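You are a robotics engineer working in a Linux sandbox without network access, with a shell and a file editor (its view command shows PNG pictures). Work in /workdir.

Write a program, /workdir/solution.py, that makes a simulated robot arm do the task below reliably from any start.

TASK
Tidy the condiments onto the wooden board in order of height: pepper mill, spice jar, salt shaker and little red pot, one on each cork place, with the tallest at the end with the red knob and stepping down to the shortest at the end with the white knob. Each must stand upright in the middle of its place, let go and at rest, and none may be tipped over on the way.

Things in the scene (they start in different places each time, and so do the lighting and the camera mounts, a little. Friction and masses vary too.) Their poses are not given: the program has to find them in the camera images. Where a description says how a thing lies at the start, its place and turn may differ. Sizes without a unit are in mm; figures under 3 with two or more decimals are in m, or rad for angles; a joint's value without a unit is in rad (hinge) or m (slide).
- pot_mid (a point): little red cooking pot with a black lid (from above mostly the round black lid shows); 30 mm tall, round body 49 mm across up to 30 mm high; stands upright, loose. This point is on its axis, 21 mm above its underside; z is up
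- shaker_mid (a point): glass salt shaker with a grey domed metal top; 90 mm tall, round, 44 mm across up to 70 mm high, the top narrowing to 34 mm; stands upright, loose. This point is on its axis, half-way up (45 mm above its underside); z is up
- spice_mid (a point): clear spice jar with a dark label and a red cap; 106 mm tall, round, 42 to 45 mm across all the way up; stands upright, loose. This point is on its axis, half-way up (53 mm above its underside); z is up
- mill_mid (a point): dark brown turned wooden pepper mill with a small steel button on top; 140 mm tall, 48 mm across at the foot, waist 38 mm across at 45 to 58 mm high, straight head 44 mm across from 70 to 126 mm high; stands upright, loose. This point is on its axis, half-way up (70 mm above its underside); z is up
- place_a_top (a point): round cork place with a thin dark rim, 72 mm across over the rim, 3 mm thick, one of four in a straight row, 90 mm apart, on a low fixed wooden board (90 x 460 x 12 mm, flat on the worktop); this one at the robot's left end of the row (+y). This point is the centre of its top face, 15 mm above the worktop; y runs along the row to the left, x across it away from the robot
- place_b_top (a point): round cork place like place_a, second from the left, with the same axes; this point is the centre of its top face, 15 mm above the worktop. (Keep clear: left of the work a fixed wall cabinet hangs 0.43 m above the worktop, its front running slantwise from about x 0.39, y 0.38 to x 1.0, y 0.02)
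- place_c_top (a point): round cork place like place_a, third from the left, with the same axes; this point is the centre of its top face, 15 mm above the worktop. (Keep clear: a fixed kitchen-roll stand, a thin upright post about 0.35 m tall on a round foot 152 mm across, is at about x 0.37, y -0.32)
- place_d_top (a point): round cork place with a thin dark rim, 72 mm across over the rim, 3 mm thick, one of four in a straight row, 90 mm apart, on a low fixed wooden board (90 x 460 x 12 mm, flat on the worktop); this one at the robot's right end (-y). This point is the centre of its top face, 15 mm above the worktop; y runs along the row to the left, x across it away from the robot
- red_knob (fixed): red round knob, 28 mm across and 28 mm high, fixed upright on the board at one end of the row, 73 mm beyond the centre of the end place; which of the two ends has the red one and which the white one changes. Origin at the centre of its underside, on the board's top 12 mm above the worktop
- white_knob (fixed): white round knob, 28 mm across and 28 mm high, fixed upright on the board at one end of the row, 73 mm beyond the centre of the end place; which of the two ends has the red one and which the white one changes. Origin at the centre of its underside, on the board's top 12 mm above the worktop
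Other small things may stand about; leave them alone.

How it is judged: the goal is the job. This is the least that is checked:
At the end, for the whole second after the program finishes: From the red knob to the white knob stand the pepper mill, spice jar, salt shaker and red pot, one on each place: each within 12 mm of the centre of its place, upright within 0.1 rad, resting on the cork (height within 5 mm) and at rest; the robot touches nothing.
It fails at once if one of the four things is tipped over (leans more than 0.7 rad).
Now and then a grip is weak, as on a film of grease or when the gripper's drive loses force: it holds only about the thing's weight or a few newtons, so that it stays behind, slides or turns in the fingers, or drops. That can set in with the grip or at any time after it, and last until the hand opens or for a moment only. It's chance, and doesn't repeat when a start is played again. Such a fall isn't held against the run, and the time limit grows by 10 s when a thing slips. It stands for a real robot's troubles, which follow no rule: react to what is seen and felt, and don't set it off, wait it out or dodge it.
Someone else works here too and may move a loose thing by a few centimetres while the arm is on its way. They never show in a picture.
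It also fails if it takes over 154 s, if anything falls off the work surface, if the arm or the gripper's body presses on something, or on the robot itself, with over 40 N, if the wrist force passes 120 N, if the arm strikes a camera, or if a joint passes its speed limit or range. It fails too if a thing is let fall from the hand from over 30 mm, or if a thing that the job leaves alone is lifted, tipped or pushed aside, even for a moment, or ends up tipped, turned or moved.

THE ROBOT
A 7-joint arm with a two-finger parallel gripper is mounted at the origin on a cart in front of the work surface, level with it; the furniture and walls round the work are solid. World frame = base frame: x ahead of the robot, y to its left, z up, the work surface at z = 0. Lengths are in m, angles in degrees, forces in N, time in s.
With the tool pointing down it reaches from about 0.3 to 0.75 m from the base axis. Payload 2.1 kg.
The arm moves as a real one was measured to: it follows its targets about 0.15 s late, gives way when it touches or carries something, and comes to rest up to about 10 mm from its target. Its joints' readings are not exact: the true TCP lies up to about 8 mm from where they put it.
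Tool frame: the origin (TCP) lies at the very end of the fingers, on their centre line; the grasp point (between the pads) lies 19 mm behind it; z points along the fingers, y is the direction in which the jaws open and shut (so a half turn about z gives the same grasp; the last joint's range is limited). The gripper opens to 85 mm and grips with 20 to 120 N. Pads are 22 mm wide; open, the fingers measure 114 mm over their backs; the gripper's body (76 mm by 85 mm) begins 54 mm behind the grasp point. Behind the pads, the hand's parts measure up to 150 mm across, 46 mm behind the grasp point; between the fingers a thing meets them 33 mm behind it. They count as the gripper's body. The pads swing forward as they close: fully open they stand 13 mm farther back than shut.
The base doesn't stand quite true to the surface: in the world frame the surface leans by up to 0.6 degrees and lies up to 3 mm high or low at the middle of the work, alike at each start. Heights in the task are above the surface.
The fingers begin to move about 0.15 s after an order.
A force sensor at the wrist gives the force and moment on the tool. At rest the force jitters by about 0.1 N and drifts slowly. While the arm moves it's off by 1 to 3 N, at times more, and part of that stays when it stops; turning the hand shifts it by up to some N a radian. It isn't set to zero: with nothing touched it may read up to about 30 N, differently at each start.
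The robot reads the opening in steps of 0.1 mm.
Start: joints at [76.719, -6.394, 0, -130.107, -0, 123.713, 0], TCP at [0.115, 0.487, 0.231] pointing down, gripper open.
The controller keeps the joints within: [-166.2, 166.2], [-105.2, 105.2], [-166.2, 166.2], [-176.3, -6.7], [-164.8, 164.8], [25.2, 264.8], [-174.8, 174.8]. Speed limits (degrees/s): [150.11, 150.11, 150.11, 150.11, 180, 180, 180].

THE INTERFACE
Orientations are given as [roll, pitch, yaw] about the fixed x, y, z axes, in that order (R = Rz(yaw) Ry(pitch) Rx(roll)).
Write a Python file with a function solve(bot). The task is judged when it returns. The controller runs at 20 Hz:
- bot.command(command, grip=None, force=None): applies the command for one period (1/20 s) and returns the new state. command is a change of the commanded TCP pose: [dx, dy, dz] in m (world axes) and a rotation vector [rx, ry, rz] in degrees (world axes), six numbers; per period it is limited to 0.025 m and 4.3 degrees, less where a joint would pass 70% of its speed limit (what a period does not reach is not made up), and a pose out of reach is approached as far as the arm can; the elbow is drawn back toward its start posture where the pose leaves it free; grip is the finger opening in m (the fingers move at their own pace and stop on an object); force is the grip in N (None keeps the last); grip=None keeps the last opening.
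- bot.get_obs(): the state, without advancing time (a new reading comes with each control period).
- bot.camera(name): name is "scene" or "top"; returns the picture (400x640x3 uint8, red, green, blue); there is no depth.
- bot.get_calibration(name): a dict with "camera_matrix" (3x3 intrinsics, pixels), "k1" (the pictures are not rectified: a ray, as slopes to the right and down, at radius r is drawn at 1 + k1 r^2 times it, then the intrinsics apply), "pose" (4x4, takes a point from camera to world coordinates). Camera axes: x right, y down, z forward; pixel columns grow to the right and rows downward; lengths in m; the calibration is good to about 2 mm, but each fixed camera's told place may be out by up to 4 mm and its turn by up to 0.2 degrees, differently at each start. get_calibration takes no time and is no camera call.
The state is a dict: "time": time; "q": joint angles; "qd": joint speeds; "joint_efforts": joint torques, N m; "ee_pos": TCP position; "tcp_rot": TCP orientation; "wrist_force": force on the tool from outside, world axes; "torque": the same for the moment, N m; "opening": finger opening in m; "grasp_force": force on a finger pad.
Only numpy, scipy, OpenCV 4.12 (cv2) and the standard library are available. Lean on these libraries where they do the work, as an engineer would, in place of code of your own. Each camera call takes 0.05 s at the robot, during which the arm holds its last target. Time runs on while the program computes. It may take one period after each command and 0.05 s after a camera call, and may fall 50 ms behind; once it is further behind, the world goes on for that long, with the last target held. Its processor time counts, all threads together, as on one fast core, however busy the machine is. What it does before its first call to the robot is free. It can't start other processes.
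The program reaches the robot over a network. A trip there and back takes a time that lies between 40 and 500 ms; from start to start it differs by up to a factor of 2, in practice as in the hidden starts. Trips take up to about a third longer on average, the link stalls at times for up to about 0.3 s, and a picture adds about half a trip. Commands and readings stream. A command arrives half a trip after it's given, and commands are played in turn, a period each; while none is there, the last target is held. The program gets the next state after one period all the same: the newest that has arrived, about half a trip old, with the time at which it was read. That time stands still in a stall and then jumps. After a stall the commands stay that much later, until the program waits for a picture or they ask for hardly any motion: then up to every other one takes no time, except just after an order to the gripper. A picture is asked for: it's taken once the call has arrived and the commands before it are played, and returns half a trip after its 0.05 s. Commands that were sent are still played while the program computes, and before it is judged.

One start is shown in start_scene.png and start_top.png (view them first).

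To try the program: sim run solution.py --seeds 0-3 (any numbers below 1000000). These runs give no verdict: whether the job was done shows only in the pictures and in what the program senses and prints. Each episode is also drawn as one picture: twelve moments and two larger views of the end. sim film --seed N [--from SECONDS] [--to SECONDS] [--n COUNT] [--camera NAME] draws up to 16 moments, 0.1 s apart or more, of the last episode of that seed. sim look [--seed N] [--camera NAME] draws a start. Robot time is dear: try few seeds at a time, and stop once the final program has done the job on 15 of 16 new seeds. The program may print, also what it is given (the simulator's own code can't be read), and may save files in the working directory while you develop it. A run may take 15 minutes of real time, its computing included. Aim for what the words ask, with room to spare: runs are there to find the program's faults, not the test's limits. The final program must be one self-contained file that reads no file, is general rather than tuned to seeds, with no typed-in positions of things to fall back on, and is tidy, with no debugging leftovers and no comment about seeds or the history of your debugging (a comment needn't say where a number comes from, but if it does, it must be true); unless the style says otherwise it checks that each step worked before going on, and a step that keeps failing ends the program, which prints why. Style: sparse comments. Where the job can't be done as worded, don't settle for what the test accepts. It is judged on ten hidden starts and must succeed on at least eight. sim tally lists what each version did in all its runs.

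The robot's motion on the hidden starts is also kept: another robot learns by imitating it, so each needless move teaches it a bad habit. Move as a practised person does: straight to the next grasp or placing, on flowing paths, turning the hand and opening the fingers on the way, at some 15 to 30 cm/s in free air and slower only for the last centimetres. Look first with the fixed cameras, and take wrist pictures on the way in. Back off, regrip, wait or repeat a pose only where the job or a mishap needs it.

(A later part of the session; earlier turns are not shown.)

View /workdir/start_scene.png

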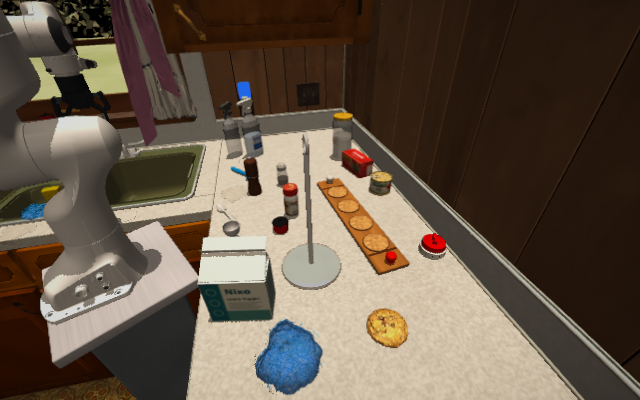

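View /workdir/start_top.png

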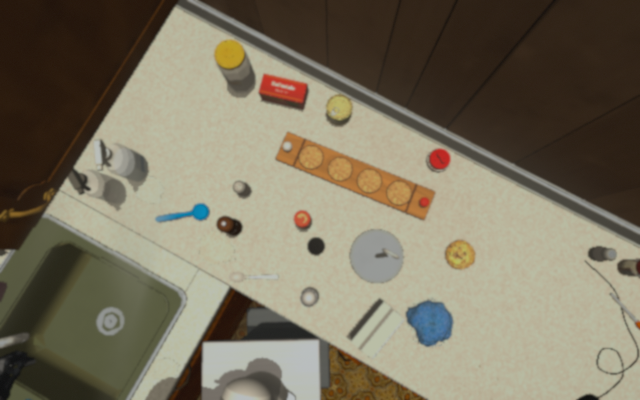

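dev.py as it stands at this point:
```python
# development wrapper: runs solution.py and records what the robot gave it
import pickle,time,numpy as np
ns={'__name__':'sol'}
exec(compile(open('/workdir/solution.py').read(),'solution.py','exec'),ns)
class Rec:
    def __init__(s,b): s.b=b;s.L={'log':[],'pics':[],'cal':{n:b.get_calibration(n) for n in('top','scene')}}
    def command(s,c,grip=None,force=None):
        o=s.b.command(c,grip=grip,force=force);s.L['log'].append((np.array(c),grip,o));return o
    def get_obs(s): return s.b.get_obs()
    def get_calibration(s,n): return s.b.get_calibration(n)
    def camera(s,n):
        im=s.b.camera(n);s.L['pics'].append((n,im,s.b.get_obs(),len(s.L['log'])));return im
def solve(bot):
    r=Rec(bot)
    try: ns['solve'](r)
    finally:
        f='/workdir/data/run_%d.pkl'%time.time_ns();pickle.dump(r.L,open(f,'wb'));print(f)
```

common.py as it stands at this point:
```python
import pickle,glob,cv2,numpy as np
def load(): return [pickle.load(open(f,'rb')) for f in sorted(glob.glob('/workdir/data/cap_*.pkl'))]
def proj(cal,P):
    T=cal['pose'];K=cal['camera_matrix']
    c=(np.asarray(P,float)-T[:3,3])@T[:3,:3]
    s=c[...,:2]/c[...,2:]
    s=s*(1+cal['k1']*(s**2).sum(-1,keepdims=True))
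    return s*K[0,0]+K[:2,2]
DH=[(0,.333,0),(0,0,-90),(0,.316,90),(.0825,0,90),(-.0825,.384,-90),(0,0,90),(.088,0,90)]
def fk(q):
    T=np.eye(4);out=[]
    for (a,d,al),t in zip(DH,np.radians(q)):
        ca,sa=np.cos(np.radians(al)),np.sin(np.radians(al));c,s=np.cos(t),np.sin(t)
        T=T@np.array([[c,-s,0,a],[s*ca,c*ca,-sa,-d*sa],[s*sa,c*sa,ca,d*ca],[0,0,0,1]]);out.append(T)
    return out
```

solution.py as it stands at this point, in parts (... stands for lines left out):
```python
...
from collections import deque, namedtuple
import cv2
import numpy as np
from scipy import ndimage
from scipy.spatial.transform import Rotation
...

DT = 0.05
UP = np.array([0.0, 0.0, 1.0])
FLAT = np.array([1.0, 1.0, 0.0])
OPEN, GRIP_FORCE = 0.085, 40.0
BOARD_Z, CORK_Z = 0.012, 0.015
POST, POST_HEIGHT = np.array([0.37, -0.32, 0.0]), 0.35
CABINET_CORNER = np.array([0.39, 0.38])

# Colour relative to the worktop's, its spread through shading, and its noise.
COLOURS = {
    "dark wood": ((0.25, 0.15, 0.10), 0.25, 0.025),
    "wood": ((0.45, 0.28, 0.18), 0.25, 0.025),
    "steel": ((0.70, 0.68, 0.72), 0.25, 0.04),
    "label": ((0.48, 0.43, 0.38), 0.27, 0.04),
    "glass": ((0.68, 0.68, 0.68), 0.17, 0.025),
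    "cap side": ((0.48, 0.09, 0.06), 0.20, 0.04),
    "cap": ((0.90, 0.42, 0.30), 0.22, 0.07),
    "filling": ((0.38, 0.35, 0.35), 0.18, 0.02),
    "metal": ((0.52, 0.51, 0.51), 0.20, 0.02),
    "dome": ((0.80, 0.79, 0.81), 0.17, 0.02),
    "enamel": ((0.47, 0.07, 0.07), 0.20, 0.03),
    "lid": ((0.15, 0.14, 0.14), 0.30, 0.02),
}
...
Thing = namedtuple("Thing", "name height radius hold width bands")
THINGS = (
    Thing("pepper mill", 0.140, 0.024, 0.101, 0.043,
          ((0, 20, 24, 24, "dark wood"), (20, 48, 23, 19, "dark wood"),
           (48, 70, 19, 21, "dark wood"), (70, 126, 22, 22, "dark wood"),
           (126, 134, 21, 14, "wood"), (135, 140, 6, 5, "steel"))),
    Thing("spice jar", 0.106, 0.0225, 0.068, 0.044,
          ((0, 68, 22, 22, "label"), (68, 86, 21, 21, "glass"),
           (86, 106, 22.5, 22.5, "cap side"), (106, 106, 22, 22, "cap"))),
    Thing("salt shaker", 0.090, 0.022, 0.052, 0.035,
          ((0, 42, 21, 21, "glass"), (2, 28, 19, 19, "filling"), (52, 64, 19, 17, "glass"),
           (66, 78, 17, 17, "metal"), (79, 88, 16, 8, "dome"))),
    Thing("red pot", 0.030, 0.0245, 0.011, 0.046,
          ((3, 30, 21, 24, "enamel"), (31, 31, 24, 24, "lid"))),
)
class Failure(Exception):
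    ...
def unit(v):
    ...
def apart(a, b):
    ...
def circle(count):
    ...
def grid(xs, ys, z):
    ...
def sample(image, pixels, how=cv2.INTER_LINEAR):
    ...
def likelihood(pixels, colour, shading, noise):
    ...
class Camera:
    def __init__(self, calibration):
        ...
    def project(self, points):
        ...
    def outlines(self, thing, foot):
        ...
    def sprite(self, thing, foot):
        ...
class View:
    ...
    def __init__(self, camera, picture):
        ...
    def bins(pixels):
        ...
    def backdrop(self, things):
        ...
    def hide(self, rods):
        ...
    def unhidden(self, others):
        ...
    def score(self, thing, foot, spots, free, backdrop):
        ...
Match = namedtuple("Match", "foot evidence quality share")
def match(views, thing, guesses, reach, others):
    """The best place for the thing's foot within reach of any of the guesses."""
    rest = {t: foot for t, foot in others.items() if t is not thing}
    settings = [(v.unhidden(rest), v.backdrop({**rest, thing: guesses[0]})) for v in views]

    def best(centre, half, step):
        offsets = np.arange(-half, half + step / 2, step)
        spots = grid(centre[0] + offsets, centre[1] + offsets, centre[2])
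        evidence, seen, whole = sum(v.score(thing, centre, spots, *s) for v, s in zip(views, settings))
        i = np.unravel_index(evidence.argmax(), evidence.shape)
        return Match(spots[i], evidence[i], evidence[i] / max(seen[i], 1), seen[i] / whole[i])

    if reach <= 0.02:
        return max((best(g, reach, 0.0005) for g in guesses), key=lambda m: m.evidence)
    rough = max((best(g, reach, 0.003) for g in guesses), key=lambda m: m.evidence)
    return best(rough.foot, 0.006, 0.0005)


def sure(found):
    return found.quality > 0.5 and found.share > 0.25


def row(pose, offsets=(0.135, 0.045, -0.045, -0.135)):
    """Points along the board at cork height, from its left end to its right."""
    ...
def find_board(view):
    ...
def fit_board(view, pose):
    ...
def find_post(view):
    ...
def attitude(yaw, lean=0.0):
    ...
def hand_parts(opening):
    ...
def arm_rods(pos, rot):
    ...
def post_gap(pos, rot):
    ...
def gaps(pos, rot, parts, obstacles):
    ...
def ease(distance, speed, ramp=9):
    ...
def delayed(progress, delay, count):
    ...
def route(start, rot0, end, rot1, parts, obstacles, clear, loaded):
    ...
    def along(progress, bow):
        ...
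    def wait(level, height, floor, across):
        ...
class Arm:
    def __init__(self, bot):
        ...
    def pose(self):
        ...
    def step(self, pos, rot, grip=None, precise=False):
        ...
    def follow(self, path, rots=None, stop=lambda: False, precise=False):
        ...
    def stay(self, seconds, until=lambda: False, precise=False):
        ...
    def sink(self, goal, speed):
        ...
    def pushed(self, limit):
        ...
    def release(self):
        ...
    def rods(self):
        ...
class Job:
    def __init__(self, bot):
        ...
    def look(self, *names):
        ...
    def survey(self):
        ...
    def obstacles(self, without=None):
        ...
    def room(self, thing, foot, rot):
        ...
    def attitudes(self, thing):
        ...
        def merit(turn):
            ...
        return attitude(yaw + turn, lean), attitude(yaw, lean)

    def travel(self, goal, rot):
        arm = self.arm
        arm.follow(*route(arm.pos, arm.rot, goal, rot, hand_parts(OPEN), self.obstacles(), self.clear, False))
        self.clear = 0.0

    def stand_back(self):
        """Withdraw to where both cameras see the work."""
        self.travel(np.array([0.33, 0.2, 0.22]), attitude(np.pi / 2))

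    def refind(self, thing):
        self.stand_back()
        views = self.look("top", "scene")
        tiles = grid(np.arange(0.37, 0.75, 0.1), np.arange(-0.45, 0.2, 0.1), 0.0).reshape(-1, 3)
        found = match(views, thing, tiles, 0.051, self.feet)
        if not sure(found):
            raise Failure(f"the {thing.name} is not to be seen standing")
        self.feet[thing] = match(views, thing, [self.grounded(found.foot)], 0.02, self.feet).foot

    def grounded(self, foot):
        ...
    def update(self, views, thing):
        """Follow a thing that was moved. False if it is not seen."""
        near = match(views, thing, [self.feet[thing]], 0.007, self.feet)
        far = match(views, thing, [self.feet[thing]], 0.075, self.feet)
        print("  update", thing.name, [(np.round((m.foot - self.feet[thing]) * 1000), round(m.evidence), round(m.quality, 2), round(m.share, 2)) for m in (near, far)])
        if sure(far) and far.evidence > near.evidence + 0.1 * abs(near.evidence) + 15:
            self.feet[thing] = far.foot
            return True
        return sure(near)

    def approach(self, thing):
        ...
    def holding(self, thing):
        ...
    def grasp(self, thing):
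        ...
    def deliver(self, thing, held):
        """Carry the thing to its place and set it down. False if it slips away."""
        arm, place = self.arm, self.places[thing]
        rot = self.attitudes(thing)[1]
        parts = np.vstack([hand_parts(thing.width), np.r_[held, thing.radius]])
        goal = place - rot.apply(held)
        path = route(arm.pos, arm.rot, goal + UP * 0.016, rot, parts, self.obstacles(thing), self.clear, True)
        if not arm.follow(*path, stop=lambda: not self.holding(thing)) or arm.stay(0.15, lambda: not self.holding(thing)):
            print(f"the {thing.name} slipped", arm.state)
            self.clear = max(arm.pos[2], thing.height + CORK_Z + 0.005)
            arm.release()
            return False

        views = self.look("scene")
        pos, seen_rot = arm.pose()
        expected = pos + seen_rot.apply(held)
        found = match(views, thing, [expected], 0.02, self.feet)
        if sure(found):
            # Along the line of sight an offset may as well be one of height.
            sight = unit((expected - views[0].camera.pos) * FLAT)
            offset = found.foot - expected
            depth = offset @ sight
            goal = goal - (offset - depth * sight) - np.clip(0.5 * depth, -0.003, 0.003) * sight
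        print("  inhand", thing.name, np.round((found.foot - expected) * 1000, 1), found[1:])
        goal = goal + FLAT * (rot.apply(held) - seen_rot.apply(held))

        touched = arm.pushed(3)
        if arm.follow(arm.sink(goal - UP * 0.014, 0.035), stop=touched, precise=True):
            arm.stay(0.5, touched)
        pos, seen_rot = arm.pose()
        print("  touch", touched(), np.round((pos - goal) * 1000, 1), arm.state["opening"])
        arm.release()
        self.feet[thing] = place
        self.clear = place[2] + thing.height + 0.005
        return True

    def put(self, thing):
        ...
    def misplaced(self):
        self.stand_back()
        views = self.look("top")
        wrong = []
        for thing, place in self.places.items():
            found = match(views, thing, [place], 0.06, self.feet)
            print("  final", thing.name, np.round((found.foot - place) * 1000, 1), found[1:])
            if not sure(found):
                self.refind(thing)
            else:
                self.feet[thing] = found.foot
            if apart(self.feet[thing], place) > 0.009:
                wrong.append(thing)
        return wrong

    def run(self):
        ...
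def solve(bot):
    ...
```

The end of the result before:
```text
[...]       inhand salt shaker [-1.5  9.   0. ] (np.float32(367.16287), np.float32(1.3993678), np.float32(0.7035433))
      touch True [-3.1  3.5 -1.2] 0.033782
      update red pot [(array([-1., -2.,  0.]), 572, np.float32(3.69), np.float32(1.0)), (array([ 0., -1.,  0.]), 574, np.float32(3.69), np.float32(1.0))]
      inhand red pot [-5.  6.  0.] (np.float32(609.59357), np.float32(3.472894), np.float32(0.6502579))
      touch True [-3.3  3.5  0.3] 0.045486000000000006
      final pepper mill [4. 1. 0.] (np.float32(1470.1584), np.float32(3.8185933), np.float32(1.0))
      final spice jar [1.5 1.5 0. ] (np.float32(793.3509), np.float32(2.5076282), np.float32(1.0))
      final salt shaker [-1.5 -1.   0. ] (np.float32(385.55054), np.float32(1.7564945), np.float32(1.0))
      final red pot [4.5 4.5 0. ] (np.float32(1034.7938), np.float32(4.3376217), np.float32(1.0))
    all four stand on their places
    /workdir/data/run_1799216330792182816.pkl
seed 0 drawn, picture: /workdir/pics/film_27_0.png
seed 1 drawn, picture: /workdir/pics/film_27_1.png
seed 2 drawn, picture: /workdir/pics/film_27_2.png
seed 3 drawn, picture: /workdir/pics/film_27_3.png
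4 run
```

```bash
cd /workdir; python3 - <<'E'
s=open('solution.py').read()
a=s.index('    settings = [(v.unhidden(rest)');b=s.index('def sure(found)')
s=s[:a]+'''    free = [view.unhidden(rest) for view in views]

    def best(centres, half, step):
        backdrops = [view.backdrop({**rest, thing: centres[0]}) for view in views]
        offsets = np.arange(-half, half + step / 2, step)
        matches = []
        for centre in centres:
            spots = grid(centre[0] + offsets, centre[1] + offsets, centre[2])
            evidence, seen, whole = sum(view.score(thing, centre, spots, *setting)
                                        for view, *setting in zip(views, free, backdrops))
            i = np.unravel_index(evidence.argmax(), evidence.shape)
            matches.append(Match(spots[i], evidence[i], evidence[i] / max(seen[i], 1), seen[i] / whole[i]))
        return max(matches, key=lambda m: m.evidence)

    if reach > 0.02:
        guesses, reach = [best(guesses, reach, 0.003).foot], 0.01
    return best(guesses, reach, 0.0005)


'''+s[b:]
s=s.replace('''    def stand_back(self):
        """Withdraw to where both cameras see the work."""
        self.travel(np.array([0.33, 0.2, 0.22]), attitude(np.pi / 2))

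    def refind(self, thing):
        self.stand_back()
''','''    def refind(self, thing):
        self.travel(ASIDE, attitude(np.pi / 2))
''').replace("        self.stand_back()\n","        self.travel(WITHDRAWN, attitude(self.board[2] + np.pi / 2))\n")
s=s.replace('''CABINET_CORNER = np.array([0.39, 0.38])
''','''CABINET_CORNER = np.array([0.39, 0.38])
WITHDRAWN = np.array([0.40, -0.10, 0.17])  # the top camera sees the board past the arm
ASIDE = np.array([0.33, 0.20, 0.22])  # both cameras see the whole work
''')
s=s.replace('''        print("  update", thing.name, [(np.round((m.foot - self.feet[thing]) * 1000), round(m.evidence), round(m.quality, 2), round(m.share, 2)) for m in (near, far)])
''','''        if far.quality < 1.2 or apart(far.foot, self.feet[thing]) > 0.006: print("  update", thing.name, ["%s %d q%.2f s%.2f" % (np.round((m.foot - self.feet[thing])[:2] * 1000), *m[1:]) for m in (near, far)])
''').replace(", found[1:])",', "%d q%.2f s%.2f" % found[1:])')
open('solution.py','w').write(s)
E
sim run dev.py --seeds 4-11 | grep -v drawn | tee r1.txt
```

```text
seed 4: ran (32.88 s, 0.44 s of it while the program computed)
  peaks (forces smoothed over 0.04 s; joint_speed as a share of its limit): {'wrist_N': 7.75, 'joint_speed': 0.42}
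  printed:
      inhand pepper mill [-3.5 10.5  0. ] 1642 q2.23 s0.82
      touch True [-0.2  3.3 -1.5] 0.042693
      inhand spice jar [-9.   5.5  0. ] 568 q1.41 s0.64
      touch True [-1.8  1.   2. ] 0.043757000000000004
      inhand salt shaker [-4.   8.5  0. ] 578 q2.33 s0.69
      touch True [-2.3  0.9  1.4] 0.033516000000000004
      inhand red pot [-9.5  6.5  0. ] 349 q3.42 s0.58
      touch True [-2.5  0.3  1.8] 0.046018
      final pepper mill [0.  4.5 0. ] 1559 q3.85 s1.00
      final spice jar [-0.5  1.   0. ] 757 q2.24 s1.00
      final salt shaker [ 0.  -4.5  0. ] 225 q0.96 s1.00
      final red pot [ 1.  -1.5  0. ] 971 q4.00 s1.00
    all four stand on their places
    /workdir/data/run_1799216449013685065.pkl
seed 5: ran (40.19 s, 0.42 s of it while the program computed)
  peaks (forces smoothed over 0.04 s; joint_speed as a share of its limit): {'wrist_N': 7.81, 'joint_speed': 0.44}
  printed:
      inhand pepper mill [-2.5  7.5  0. ] 1619 q2.53 s0.79
      touch True [-0.2  4.1 -0.3] 0.043092000000000005
      inhand spice jar [-10.    5.5   0. ] 647 q1.65 s0.69
      touch True [-1.5  2.   3.5] 0.043491
      inhand salt shaker [-3.   4.5  0. ] 423 q1.79 s0.73
      touch True [-1.4  3.4  3. ] 0.032984
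    the red pot slipped {'time': 27.7417, 'q': array([ -11.88444749,   12.88492581,    2.53648932, -146.01849828,
              0.41266354,  158.19866455,  -78.52826129]), 'qd': array([ 0.56044654, -0.08194179, -0.61158636, -0.0163445 ,  0.02548735,
            0.06203804,  0.05054963]), 'joint_efforts': array([  0.6971571 , -29.95003551,  -0.46997426,  15.31333219,
            -0.52215552,   3.04525259,   0.31324131]), 'ee_pos': array([ 0.44516603, -0.07042283,  0.01273102]), 'tcp_rot': array([-179.17505855,   -0.5611949 ,   68.73181399]), 'wrist_force': array([ 1.83504198, -8.80323509, -1.68452044]), 'torque': array([-0.53187075, -0.18767675,  0.37236506]), 'grasp_force': 10.381730300432537, 'opening': 0.046683}
      inhand red pot [-10.5  -1.5   0. ] 382 q3.42 s0.72
      touch True [-2.   1.   3.7] 0.045619
      final pepper mill [5.5 4.  0. ] 1284 q3.29 s1.00
      final spice jar [3.5 4.5 0. ] 700 q2.10 s1.00
      final salt shaker [ 2.5 -1.   0. ] 192 q0.82 s1.00
      final red pot [2.5 4.5 0. ] 912 q3.89 s1.00
    all four stand on their places
    /workdir/data/run_1799216459595624147.pkl
seed 6: ran (35.08 s, 0.64 s of it while the program computed)
  peaks (forces smoothed over 0.04 s; joint_speed as a share of its limit): {'wrist_N': 9.06, 'joint_speed': 0.42}
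  printed:
      inhand pepper mill [-6.5  5.   0. ] 2160 q3.36 s0.77
      touch True [0.3 3.2 3.4] 0.04256
      inhand spice jar [-3.5  5.   0. ] 837 q2.19 s0.65
      touch True [-2.2  2.8  1.4] 0.043757000000000004
      inhand salt shaker [-0.5  6.   0. ] 862 q3.52 s0.73
      touch True [-2.   1.1  2.4] 0.033782
      inhand red pot [-6.5  3.5  0. ] 478 q4.58 s0.63
      touch True [-4.2  0.8  1.8] 0.045619
      final pepper mill [4.5 5.  0. ] 1241 q3.20 s1.00
      final spice jar [4.5 3.5 0. ] 722 q2.18 s1.00
      final salt shaker [ 2.  -1.5  0. ] 381 q1.65 s1.00
      final red pot [-1.   1.5  0. ] 853 q3.63 s1.00
    all four stand on their places
    /workdir/data/run_1799216447324131422.pkl
seed 7: ran (40.99 s, 0.42 s of it while the program computed)
  peaks (forces smoothed over 0.04 s; joint_speed as a share of its limit): {'wrist_N': 9.05, 'joint_speed': 0.42}
  printed:
      update red pot ['[ 3. -4.] 2 q0.29 s0.05', '[ 2. -5.] 5 q0.60 s0.05']
      inhand pepper mill [-9.  4.  0.] 1120 q1.82 s0.83
      touch True [-0.3  2.9  0.3] 0.043225
      update red pot ['[4. 7.] 1 q1.76 s0.00', '[ 9. 12.] 3 q3.16 s0.00']
      inhand spice jar [-7.  3.  0.] 279 q0.76 s0.71
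      touch True [-1.3  1.5  2.2] 0.043624
      update salt shaker ['[3. 2.] 349 q1.18 s1.00', '[3. 1.] 342 q1.17 s1.00']
      inhand salt shaker [-3.5  5.   0. ] 365 q1.70 s0.70
      touch True [-2.7  0.8  1.8] 0.033649000000000005
      inhand red pot [-7.  2.  0.] 300 q3.27 s0.63
      touch True [-1.5  1.3  2.7] 0.045486000000000006
      final pepper mill [11.  4.  0.] 1435 q3.68 s1.00
      final spice jar [1.5 1.5 0. ] 866 q2.59 s1.00
      final salt shaker [-0.5  1.5  0. ] 569 q2.37 s1.00
      final red pot [1.  2.5 0. ] 1117 q4.49 s1.00
      inhand pepper mill [-8. -3.  0.] 1795 q3.13 s0.78
      touch True [-3.   2.8 -0.4] 0.043358
      final pepper mill [4.5 0.5 0. ] 1480 q3.81 s1.00
      final spice jar [1.5 1.5 0. ] 867 q2.60 s1.00
      final salt shaker [0.  1.5 0. ] 562 q2.35 s1.00
      final red pot [1.  2.5 0. ] 1123 q4.52 s1.00
    all four stand on their places
    /workdir/data/run_1799216457959492723.pkl
seed 8: stopped at 45.28 s: the arm or the gripper's body pressed on something with over 40 N (gripper body/arm wrist3 on wall_x1_c0) (45.28 s, 0.7 s of it while the program computed)
  peaks (forces smoothed over 0.04 s; joint_speed as a share of its limit): {'wrist_N': 40.36, 'joint_speed': 0.54}; upsets: ['mill was moved 16 mm at 3.8 s']
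  printed:
      update pepper mill ['[4. 7.] 2145 q3.73 s1.00', '[ 9. 14.] 2384 q4.27 s1.00']
    the pepper mill was moved
    the pepper mill slipped {'time': 6.6167, 'q': array([  11.66981195,    6.7934618 ,  -12.57363469, -134.07216596,
             -9.2099939 ,  126.91035635,  -27.342951  ]), 'qd': array([-3.78982043e+00,  3.22459771e-03,  3.74297314e+00,  4.20791141e-02,
            9.74335126e-02,  2.54384263e-01,  4.08265878e-02]), 'joint_efforts': array([ -0.96079414, -31.98805006,   0.27228489,  19.65273194,
             0.9658124 ,   2.40195991,   0.27740482]), 'ee_pos': array([ 0.44527937, -0.03976595,  0.10132166]), 'tcp_rot': array([-179.98353166,   16.05089585,   32.78276544]), 'wrist_force': array([-0.73519159,  1.62618061,  6.38967043]), 'torque': array([ 0.12895292, -0.21034568, -0.02333561]), 'grasp_force': 7.362246944148865, 'opening': 0.043358}
      inhand pepper mill [0. 6. 0.] 2065 q2.87 s0.88
      touch True [-1.9  2.7  1.4] 0.043092000000000005
      inhand spice jar [-1.5  7.5  0. ] 483 q1.31 s0.63
      touch True [-2.3  2.9 -2. ] 0.043624
      inhand salt shaker [-2.5  5.5  0. ] 429 q1.87 s0.70
      touch True [-1.5  3.1  1.8] 0.033383
      inhand red pot [-6.   2.5  0. ] 438 q4.33 s0.62
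      touch True [-4.4  1.1  2.2] 0.045619
      final pepper mill [ 3.5 -1.5  0. ] 1307 q3.37 s1.00
      final spice jar [0.  1.5 0. ] 683 q2.12 s1.00
      final salt shaker [4. 0. 0.] 91 q0.40 s1.00
      final red pot [-0.5  2.   0. ] 933 q3.95 s1.00
      update salt shaker ['[7. 5.] 381 q0.98 s1.00', '[23. 31.] 366 q1.02 s1.00']
    /workdir/data/run_1799216578905983086.pkl
seed 9: ran (33.74 s, 0.43 s of it while the program computed)
  peaks (forces smoothed over 0.04 s; joint_speed as a share of its limit): {'wrist_N': 7.73, 'joint_speed': 0.42}; upsets: ['mill was moved 22 mm at 3.9 s']
  printed:
      update pepper mill ['[-7.  6.] 709 q1.10 s0.84', '[-19. -11.] 2900 q4.07 s0.89']
    the pepper mill was moved
      inhand pepper mill [-5.5 -0.5  0. ] 1649 q4.05 s0.84
      touch True [-1.  -0.5  4.9] 0.042826
      inhand spice jar [-6.5  3.   0. ] 669 q2.01 s0.73
      touch True [-2.7  2.   1.7] 0.043757000000000004
      inhand salt shaker [-0.5  6.   0. ] 792 q3.00 s0.74
      touch True [-3.   2.6  0. ] 0.033649000000000005
      inhand red pot [-6.  4.  0.] 465 q3.90 s0.47
      touch True [-1.7  1.6  1.7] 0.045752
      final pepper mill [ 4.  -0.5  0. ] 1547 q3.73 s1.00
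      final spice jar [2.5 4.  0. ] 837 q2.41 s1.00
      final salt shaker [-0.5 -1.5  0. ] 531 q2.23 s1.00
      final red pot [1.5 1.5 0. ] 1012 q4.23 s1.00
    all four stand on their places
    /workdir/data/run_1799216540495726779.pkl
seed 10: ran (34.06 s, 0.6 s of it while the program computed)
  peaks (forces smoothed over 0.04 s; joint_speed as a share of its limit): {'wrist_N': 7.71, 'joint_speed': 0.42}
  printed:
      inhand pepper mill [2. 7. 0.] 2602 q3.96 s0.79
      touch True [-1.   4.7 -1.5] 0.043358
      inhand spice jar [-6.   6.5  0. ] 560 q1.39 s0.70
      touch True [-2.6  3.1  0.4] 0.043757000000000004
      update salt shaker ['[-1. -1.] 163 q0.90 s0.47', '[-1. -0.] 163 q0.90 s0.47']
      inhand salt shaker [-5.5 -1.5  0. ] 368 q1.50 s0.74
      touch True [-1.7  2.2  2.1] 0.03325
      inhand red pot [-8.   0.5  0. ] 403 q3.95 s0.64
      touch True [-1.9  1.6  3.3] 0.045619
      final pepper mill [4.5 2.5 0. ] 1280 q3.41 s1.00
      final spice jar [-0.5  4.   0. ] 761 q2.39 s1.00
      final salt shaker [-4.  1.  0.] 540 q2.39 s1.00
      final red pot [2. 2. 0.] 955 q4.10 s1.00
    all four stand on their places
    /workdir/data/run_1799216527398454827.pkl
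seed 11: ran (33.77 s, 0.53 s of it while the program computed)
  peaks (forces smoothed over 0.04 s; joint_speed as a share of its limit): {'wrist_N': 9.17, 'joint_speed': 0.42}
  printed:
      inhand pepper mill [-4.   6.5  0. ] 1684 q2.73 s0.77
      touch True [-0.2  3.8  1.4] 0.043491
      inhand spice jar [-13.    6.5   0. ] 587 q1.59 s0.66
      touch True [-2.2  1.3 -1.4] 0.043624
      inhand salt shaker [-8.  8.  0.] 509 q2.06 s0.76
      touch True [-2.2  2.5  2. ] 0.034048
      inhand red pot [-11.5   4.    0. ] 229 q2.43 s0.60
      touch True [-1.9  1.   2.1] 0.045353000000000004
      final pepper mill [5. 2. 0.] 1251 q3.10 s1.00
      final spice jar [-0.5  0.   0. ] 863 q2.52 s1.00
      final salt shaker [2.  0.5 0. ] 423 q1.76 s1.00
      final red pot [1.  1.5 0. ] 1051 q4.31 s1.00
    all four stand on their places
    /workdir/data/run_1799216545610029497.pkl
8 run
```

```bash
cd /workdir; cat > a4.py <<'E'
from common import *; import sys
np.set_printoptions(precision=1,suppress=True,linewidth=220)
L=pickle.load(open(sys.argv[1],'rb'));t0,t1=map(float,sys.argv[2:4])
for c,g,o in L['log']:
    if t0<=o['time']<=t1: print('%.2f'%o['time'],c[:3]*1e3,g,o['ee_pos']*1e3,o['wrist_force'],'op %.1f %.0f'%(o['opening']*1e3,o['grasp_force']))
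E
python3 a4.py data/run_1799216459595624147.pkl 27.1 28.4; echo; python3 a4.py data/run_1799216578905983086.pkl 6.0 7.3
cat > a5.py <<'E'
from common import *
rows=[]
for f in ('1799216578905983086','1799216457959492723','1799216449013685065','1799216459595624147'):
    L=pickle.load(open('data/run_%s.pkl'%f,'rb'))
    tops=[p for p in L['pics'][2:] if p[0]=='top']
    p=tops[1] if f.endswith('086') else tops[0]
    sc=[p for p in L['pics'][2:] if p[0]=='scene' and p[2]['opening']<.06]
    r=[cv2.resize(p[1][130:230,270:430,::-1],None,fx=4,fy=4,interpolation=cv2.INTER_CUBIC)]
    for n,im,o,_ in sc[:3]:
        u,v=proj(L['cal'][n],o['ee_pos']-[0,0,.03]).astype(int)
        r.append(cv2.resize(im[v-50:v+50,u-40:u+40,::-1],None,fx=4,fy=4,interpolation=cv2.INTER_CUBIC))
    rows.append(np.hstack(r))
cv2.imwrite('pics/z.png',np.vstack(rows))
E
python3 a5.py
```

View /workdir/pics/z.png

```text
27.13 [ 0.1 -0.   0. ] None [440.7 -69.5  10.6] [ 2.1 -8.9 -1.9] op 85.0 0
27.19 [0.1 0.  0. ] None [441.5 -69.7  10.6] [ 1.8 -8.5 -1.8] op 81.5 0
27.23 [0. 0. 0.] None [442.3 -69.8  11. ] [ 1.9 -8.7 -1.6] op 76.2 0
27.29 [0. 0. 0.] None [443.2 -70.   11.5] [ 2.1 -8.7 -1.5] op 68.2 0
27.34 [0. 0. 0.] None [443.7 -70.1  11.7] [ 2.  -8.5 -1.5] op 61.0 0
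27.39 [0. 0. 0.] None [443.9 -70.1  11.8] [ 1.8 -8.7 -1.7] op 53.6 0
27.43 [0. 0. 0.] None [444.1 -70.2  11.9] [ 1.4 -8.5  0.9] op 47.3 3
27.48 [0. 0. 0.] None [445.  -70.4  12.7] [ 2.4 -8.8 -1.2] op 45.6 41
27.53 [0. 0. 0.] None [445.2 -70.5  12.8] [ 1.6 -8.7 -2.4] op 45.6 41
27.59 [-0.2  0.   0.4] None [445.2 -70.4  12.7] [ 1.9 -8.7 -2.4] op 45.6 41
27.63 [-0.8  0.1  1.7] None [445.2 -70.4  12.7] [ 1.7 -8.7 -2.1] op 45.6 41
27.68 [-1.5  0.2  4. ] None [445.2 -70.5  12.7] [ 1.8 -8.8 -2.2] op 45.6 41
27.74 [-1.8  0.2  6.6] None [445.2 -70.4  12.7] [ 1.8 -8.8 -1.7] op 46.7 10
27.78 [0. 0. 0.] 0.085 [445.2 -70.5  12.7] [ 1.9 -8.8 -1.7] op 46.8 8
27.82 [0. 0. 0.] None [445.2 -70.5  12.7] [ 1.9 -8.7 -1.7] op 46.8 7
27.88 [0. 0. 0.] None [445.2 -70.5  12.7] [ 1.8 -8.8 -1.8] op 46.8 7
27.93 [0. 0. 0.] None [445.4 -70.5  13. ] [ 1.7 -8.4 -2.8] op 46.8 7
27.99 [0. 0. 0.] None [446.3 -70.7  14.3] [ 2.1 -8.7 -2.1] op 46.8 7
28.03 [0. 0. 0.] None [447.2 -70.9  15.6] [ 1.5 -8.6 -0.7] op 49.2 0
28.09 [0. 0. 0.] None [448.3 -71.1  17.3] [ 1.7 -8.7 -1.2] op 57.6 0
28.14 [-0.2  0.   0.4] None [448.8 -71.2  18.4] [ 1.9 -8.7 -1.4] op 64.8 0
28.18 [-0.8  0.1  1.7] None [449.  -71.3  18.9] [ 1.8 -8.6 -1.6] op 70.6 0
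28.24 [-1.9  0.5  4.1] None [448.7 -71.3  19.2] [ 1.8 -8.6 -1.7] op 78.5 0
28.28 [-2.8  1.4  6.8] None [448.5 -71.2  19.1] [ 1.8 -8.6 -1.7] op 83.8 0
28.34 [-1.1  2.7  9.1] None [448.1 -71.2  18.9] [ 2.  -8.7 -1.8] op 85.0 0
28.38 [-2.2  5.2 10.4] None [448.  -71.2  18.9] [ 2.  -8.8 -2.1] op 85.0 0

6.02 [-0.1  0.1  0. ] None [444.  -40.6 101.4] [-0.6  1.5  6.8] op 84.9 0
6.07 [-0.1  0.1  0. ] None [444.3 -40.5 101.4] [-1.   1.4  6.5] op 78.7 0
6.12 [0. 0. 0.] None [444.3 -40.4 101.3] [-0.5  1.5  6.7] op 72.1 0
6.17 [0. 0. 0.] None [444.4 -40.2 101.3] [-0.5  1.5  6.7] op 63.8 0
6.22 [0. 0. 0.] None [444.4 -40.1 101.2] [-0.6  1.5  6.8] op 56.5 0
6.27 [0. 0. 0.] None [444.3 -40.  101.2] [-0.7  1.5  6.6] op 50.3 0
6.32 [0. 0. 0.] None [444.6 -39.9 101.2] [ 0.2 -1.  19.6] op 43.0 42
6.37 [0. 0. 0.] None [445.2 -39.9 101.6] [0.4 1.4 5.2] op 42.8 41
6.42 [-0.2  0.   0.4] None [445.2 -39.9 101.5] [-0.6  1.4  5.7] op 42.8 41
6.47 [-0.8  0.1  1.7] None [445.2 -39.8 101.4] [-0.4  1.3  7.3] op 42.8 41
6.52 [-1.8  0.2  3.9] None [445.3 -39.8 101.4] [-0.4  1.5  7.8] op 42.8 39
6.57 [-2.9  0.3  6.5] None [445.3 -39.8 101.4] [-0.8  1.3  8. ] op 42.8 35
6.62 [-3.7  0.2  8.7] None [445.3 -39.8 101.3] [-0.7  1.6  6.4] op 43.4 7
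6.67 [0. 0. 0.] 0.085 [445.3 -39.6 101.3] [-0.5  1.2  6.4] op 43.4 6
6.72 [0. 0. 0.] None [445.5 -39.4 101.7] [-0.5  1.1  5.3] op 43.4 5
6.77 [0. 0. 0.] None [446.3 -39.  103.2] [-0.8  1.7  4.9] op 43.4 5
6.82 [0. 0. 0.] None [447.2 -38.5 106.6] [-0.7  1.3  5.6] op 43.4 4
6.87 [0. 0. 0.] None [447.5 -37.9 110.8] [-0.6  1.2  6.6] op 43.9 0
6.92 [0. 0. 0.] None [447.4 -37.3 115.4] [-0.3  2.   7.7] op 51.7 0
6.97 [-0.2  0.   0.4] None [447.  -37.  117.8] [-0.7  1.6  7.6] op 57.9 0
7.02 [-0.8  0.1  1.7] None [446.2 -36.8 119.6] [-0.6  1.9  7.1] op 65.0 0
7.07 [-0.4  0.   4. ] None [445.3 -36.7 120.2] [-0.5  1.7  6.7] op 72.1 0
7.12 [-0.1  0.2  6.7] None [444.4 -36.7 119.9] [-0.8  2.   6.7] op 78.7 0
7.17 [-0.5  1.   9. ] None [443.6 -36.7 119.4] [-0.6  1.7  6.7] op 84.3 0
7.22 [-1.2  2.6 10.3] None [443.3 -36.7 119.2] [-1.   1.6  6. ] op 85.0 0
7.27 [-2.2  4.4 10.7] None [443.3 -36.5 119.6] [-0.3  1.3  5.3] op 85.0 0
```

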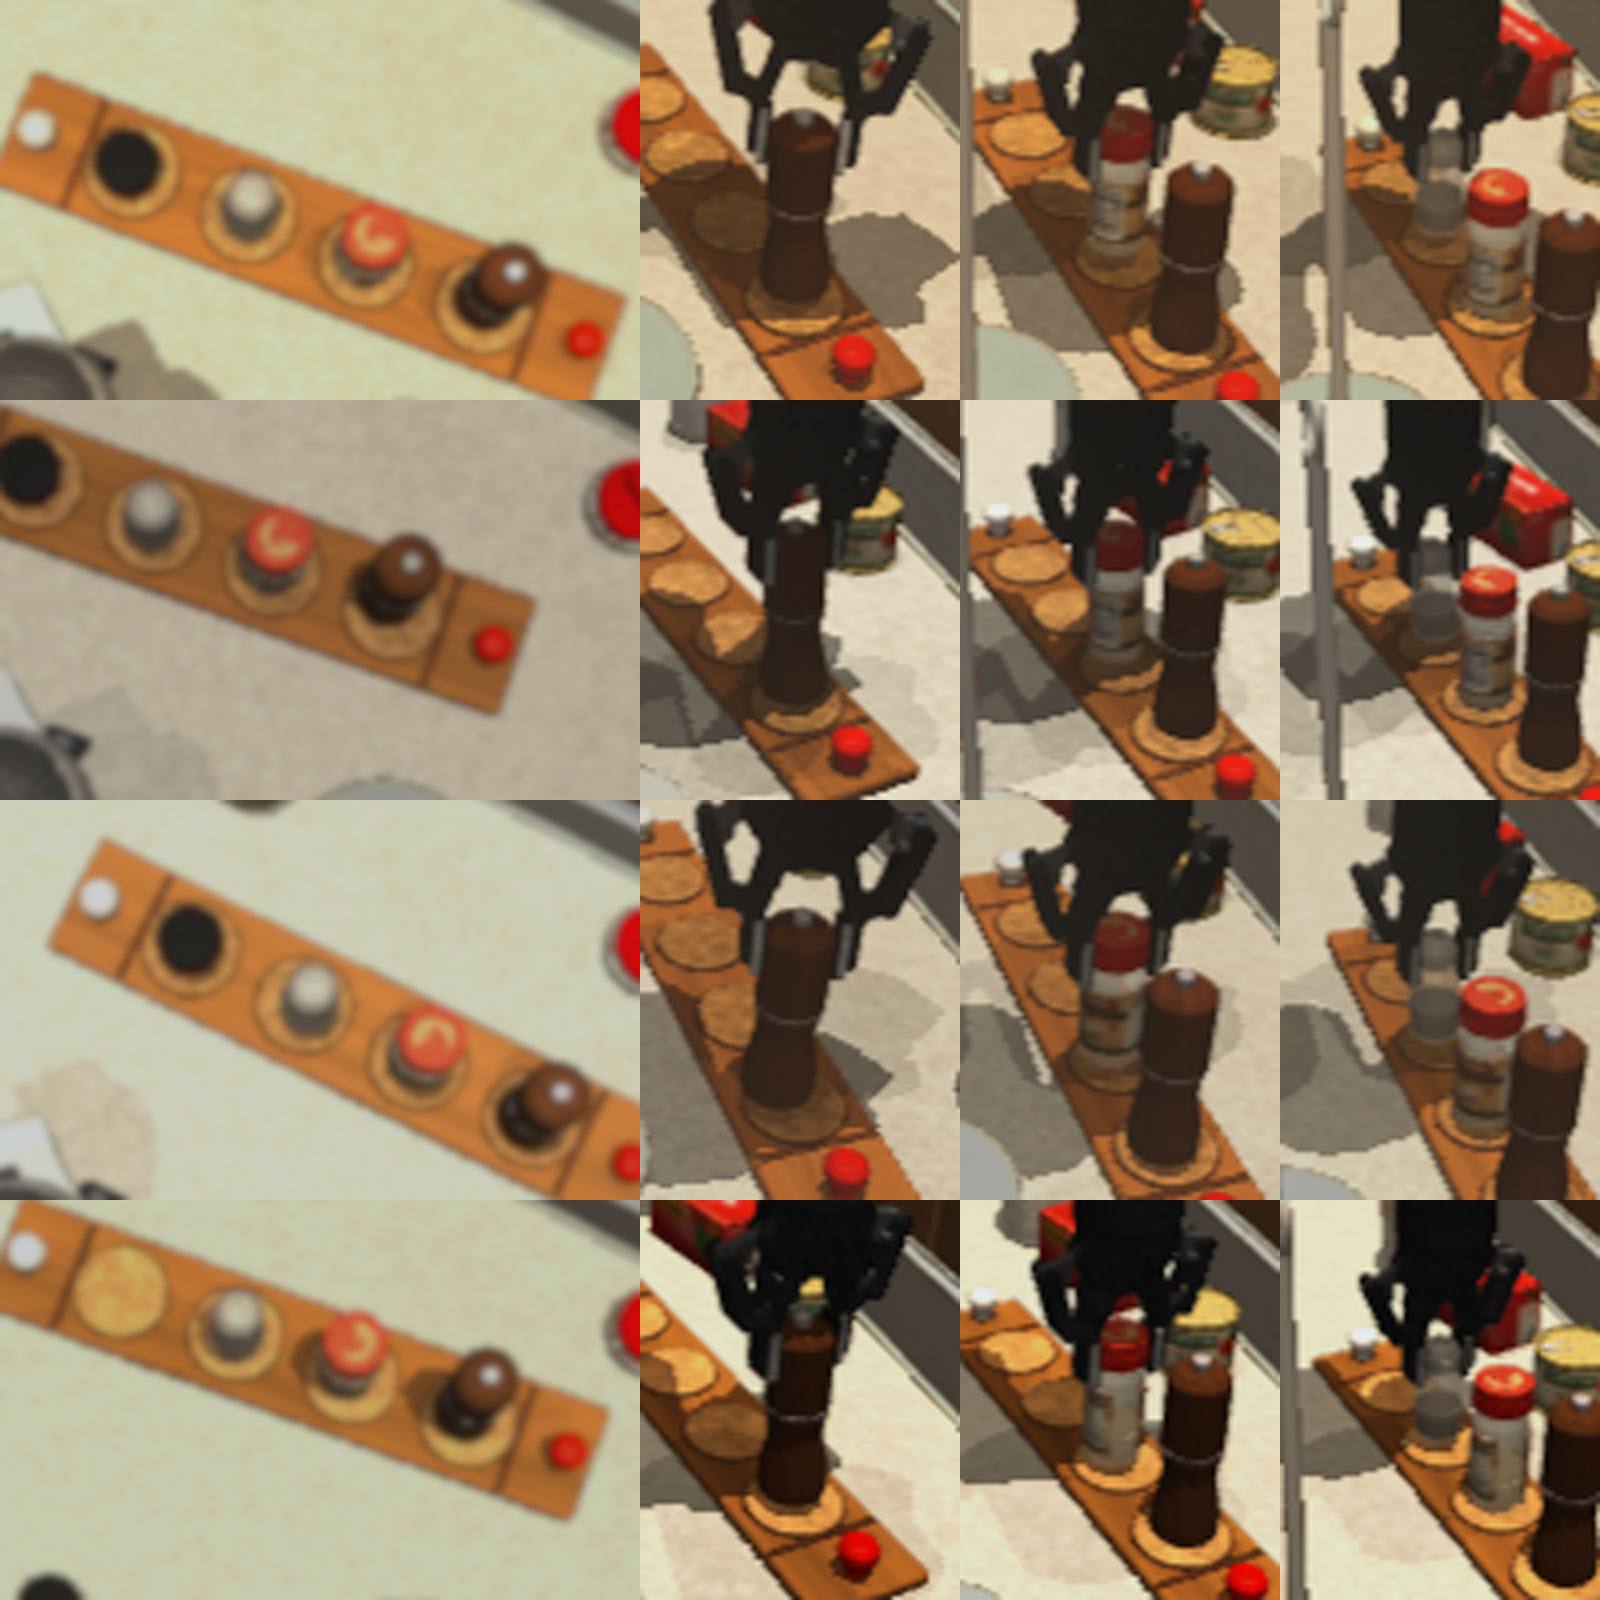

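```bash
cd /workdir; cat > bench.py <<'E'
from common import *; import solution as S, sys
from scipy.spatial.transform import Rotation as Rot
np.set_printoptions(precision=1,suppress=True,linewidth=220)
RR=lambda o:Rot.from_euler('xyz',o['tcp_rot'],degrees=True)
class B:
    def __init__(s,L): s.L=L;s.i=0;s.o=L['pics'][0][2]
    def get_obs(s): return s.o
    def get_calibration(s,n): return s.L['cal'][n]
    def camera(s,n):
        m,im,s.o,_=s.L['pics'][s.i];assert m==n;s.i+=1;return im
def cases(files=None):
  for f in files or sorted(glob.glob('data/run_*')):
    L=pickle.load(open(f,'rb'));b=B(L);j=S.Job(b);P=L['pics'];lg=L['log']
    ih=[i for i,p in enumerate(P) if p[0]=='scene' and p[2]['opening']<.06 and p[2]['grasp_force']>3][:4]
    tops=[i for i,p in enumerate(P) if p[0]=='top' and i>ih[-1]]
    if len(ih)<4 or not tops: continue
    b.i=tops[0];VT=j.look('top');fin={t:S.match(VT,t,[j.places[t]],.02,j.places) for t in S.THINGS}
    for t,i in zip(S.THINGS,ih):
        b.i=i-1
        if P[i-1][0]!='scene': continue
        V=j.look('scene');m=S.match(V,t,[j.feet[t]],.06,j.feet)
        if S.apart(m.foot,j.feet[t])>.009: j.feet[t]=m.foot
        k=next(k for k in range(P[i-1][3],len(lg)) if lg[k][2]['grasp_force']>24);og=lg[k+1][2]
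        held=RR(og).inv().apply(j.feet[t]-og['ee_pos'])*[1,0,1]
        k=next(k for k in range(P[i][3],len(lg)) if lg[k][1] is not None);ot=lg[k+4][2]
        V=j.look('scene');o=P[i][2]
        yield f,j,t,V,o,held,ot,fin[t],m
        j.feet[t]=fin[t].foot
if __name__=='__main__':
  R={t:[] for t in S.THINGS}
  for f,j,t,V,o,held,ot,fin,hov in cases():
    exp=o['ee_pos']+RR(o).apply(held);true=fin.foot-(ot['ee_pos']+RR(ot).apply(held))
    mid=o['ee_pos']+RR(o).apply(held)+ (RR(o)*S.attitude(0,0).inv()).apply(S.UP*0)  
    m=S.match(V,t,[exp],.02,j.feet);off=m.foot-exp
    s=S.unit((exp-V[0].camera.pos)*S.FLAT);l=np.cross(s,S.UP)
    R[t].append([true@l,true@s,true[2],off@l-true@l,off@s-true@s,m.quality/1e3,fin.quality/1e3,hov.quality/1e3,(ot['ee_pos']-j.places[t]+RR(ot).apply(held))@l,(fin.foot-j.places[t])@l,(fin.foot-j.places[t])@s])
  for t in R:
    a=np.array(R[t])*1e3;print(t.name)
    for n,c in zip(('true lat','true along','true z','err lat','err along','q inhand','q final','q hover','-','final lat','final along'),a.T):
        if n!='-':print('   %-11s m%5.1f sd%4.1f'%(n,c.mean(),c.std()),c[-24:])
E
python3 bench.py
```

```text
pepper mill
   true lat    m -1.9 sd 3.3 [ -2.9  -0.7  -0.5  -0.8  -5.5 -10.8  -0.9  -2.7   1.    0.8  -2.1   1.8]
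   true along  m  2.8 sd 1.9 [ 4.5  2.6  3.  -0.5  1.2 -0.   5.3  5.2  5.2  1.8  1.9  3.3]
   true z      m -1.2 sd 1.9 [-0.4 -1.5 -3.5 -1.9 -2.8  1.7 -0.2  0.3  1.5 -5.  -1.5 -1.3]
   err lat     m -4.7 sd 2.0 [-6.4 -4.3 -4.2 -4.9 -2.1  0.1 -7.6 -5.  -5.9 -4.2 -5.5 -6.8]
   err along   m -2.6 sd 3.4 [ -0.5  -2.6  -5.2   0.1  -4.2   2.6 -10.3  -3.4   0.2  -6.2  -1.9  -0. ]
   q inhand    m  3.0 sd 0.7 [2.4 2.9 3.7 4.  3.4 2.2 1.8 2.5 4.  4.1 2.7 2.9]
   q final     m  3.4 sd 0.3 [3.4 3.5 3.8 3.3 2.8 3.8 3.3 3.1 3.2 3.7 3.  3.4]
   q hover     m  4.2 sd 0.2 [4.1 4.1 4.3 4.  4.3 4.1 3.7 4.1 4.5 4.  4.5 4.3]
   final lat   m  0.8 sd 2.2 [ 2.1 -0.2  2.3 -0.1 -2.  -3.8  3.9 -0.  -0.2  3.1  0.9  3.2]
   final along m  5.1 sd 2.7 [ 6.5  6.4  3.4  2.1  6.4  2.4 11.4  7.6  5.4  2.6  5.3  2.1]
spice jar
   true lat    m -5.3 sd 2.5 [ -6.9  -2.4  -3.8  -4.1  -1.9  -8.3  -4.4  -8.1  -6.7  -3.2 -10.1  -3.9]
   true along  m  1.7 sd 2.1 [ 0.3 -0.   2.2  3.3  5.9 -0.7  0.9  3.   1.2  3.7 -2.1  2.8]
   true z      m -1.0 sd 1.6 [ 0.1 -2.8 -1.3 -0.8 -1.4 -1.8 -2.  -3.4  0.3 -1.7  1.5  2. ]
   err lat     m -2.8 sd 0.6 [-3.  -3.3 -2.6 -3.1 -4.2 -2.1 -2.4 -2.2 -2.1 -2.5 -2.8 -3. ]
   err along   m -4.8 sd 2.4 [-6.4 -8.3 -5.8 -2.6 -5.9 -3.6 -4.3 -7.9 -2.3 -6.7 -4.6  0.6]
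   q inhand    m  1.6 sd 0.4 [1.5 1.9 1.3 1.6 2.2 1.4 0.7 1.7 1.4 2.  1.6 1.3]
   q final     m  2.4 sd 0.2 [2.5 2.5 2.5 2.7 2.  2.2 2.6 2.  2.3 2.4 2.5 2.1]
   q hover     m  1.8 sd 0.2 [1.6 1.7 1.7 1.9 2.2 2.1 1.4 1.8 1.6 1.8 1.7 1.8]
   final lat   m -1.0 sd 1.0 [-1.3  0.5 -0.  -1.4 -0.4 -1.1 -0.2 -1.3 -3.5 -1.2 -0.3 -1.6]
   final along m  2.7 sd 2.0 [ 1.6  2.9  2.1  3.8  6.4  0.2  2.1  5.9  1.9  4.9 -0.4  1.2]
salt shaker
   true lat    m -1.9 sd 2.1 [-3.3 -1.4 -2.9 -0.3  0.2 -2.7 -4.   0.5 -2.3 -0.2 -6.7  0.1]
   true along  m  1.1 sd 2.2 [ 0.7  1.7  0.5  0.4  3.4  0.3  3.4  0.8 -4.8  1.2  1.6  3.9]
   true z      m -0.9 sd 1.6 [ 0.8 -1.6  1.3  2.5 -2.3 -1.3 -1.7 -3.  -2.   0.1 -1.9 -1.7]
   err lat     m -4.2 sd 2.3 [-2.3 -0.9 -4.8 -5.7 -5.2 -7.8 -2.  -5.8  0.1 -5.  -4.5 -5.9]
   err along   m  1.1 sd 3.5 [ 4.3  1.   4.3  9.9 -0.   1.8 -2.6 -0.3 -1.8  1.9 -2.6 -2.2]
   q inhand    m  2.2 sd 0.6 [1.9 2.8 1.4 2.7 3.6 2.3 1.7 1.8 1.7 3.  2.1 1.9]
   q final     m  1.6 sd 0.6 [2.1 2.1 1.7 1.3 1.6 1.  2.3 0.8 2.4 2.3 1.8 0.4]
   q hover     m  2.1 sd 0.8 [1.8 2.1 1.1 1.8 3.6 2.4 1.2 3.  0.9 2.6 3.  1.6]
   final lat   m  0.4 sd 1.9 [-0.9 -1.4 -0.2 -0.1  2.4  3.8 -1.1  2.4 -3.3  0.9  0.5  2.2]
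   final along m -0.4 sd 2.0 [-3.2 -0.1 -1.8 -1.8  0.6 -2.4  1.   1.3 -2.5 -1.3  2.2  3.3]
red pot
   true lat    m -5.2 sd 1.9 [-5.9 -2.2 -4.8 -2.7 -5.5 -7.6 -6.7 -5.7 -3.8 -4.3 -9.2 -3.7]
   true along  m  1.4 sd 1.9 [-2.   1.4  5.6  3.5  1.7 -0.2  1.6  2.   0.3  0.9 -0.3  1.7]
   true z      m -1.9 sd 1.0 [-2.4 -0.4 -0.4 -2.  -1.4 -0.9 -2.6 -3.5 -3.3 -1.6 -2.  -2.2]
   err lat     m -2.3 sd 1.9 [-0.7 -3.8 -2.7 -6.6 -0.8 -3.2  0.6 -0.3 -3.  -2.2 -1.6 -2.9]
   err along   m -5.6 sd 2.4 [ -9.   -2.4  -5.6  -7.4  -4.2  -2.3  -5.4 -10.8  -6.4  -3.9  -5.5  -4.3]
   q inhand    m  3.6 sd 0.6 [3.2 4.6 3.5 3.3 4.5 3.4 3.3 3.4 4.  3.9 2.4 4.3]
   q final     m  4.1 sd 0.3 [4.  4.4 4.3 4.4 3.5 4.  4.3 3.8 3.9 4.2 4.3 3.9]
   q hover     m  3.7 sd 0.8 [3.2 4.5 3.7 3.2 5.  4.9 2.9 3.  3.4 3.1 3.  4.9]
   final lat   m -0.2 sd 1.8 [-2.1  1.8 -0.5  3.8 -1.8  1.8 -2.1 -1.6 -0.2 -0.1 -0.4 -1.4]
   final along m  2.1 sd 1.9 [ 0.7  0.3  6.   2.8  0.3 -0.2  3.5  4.9  2.8  1.8  1.8  0.7]
```

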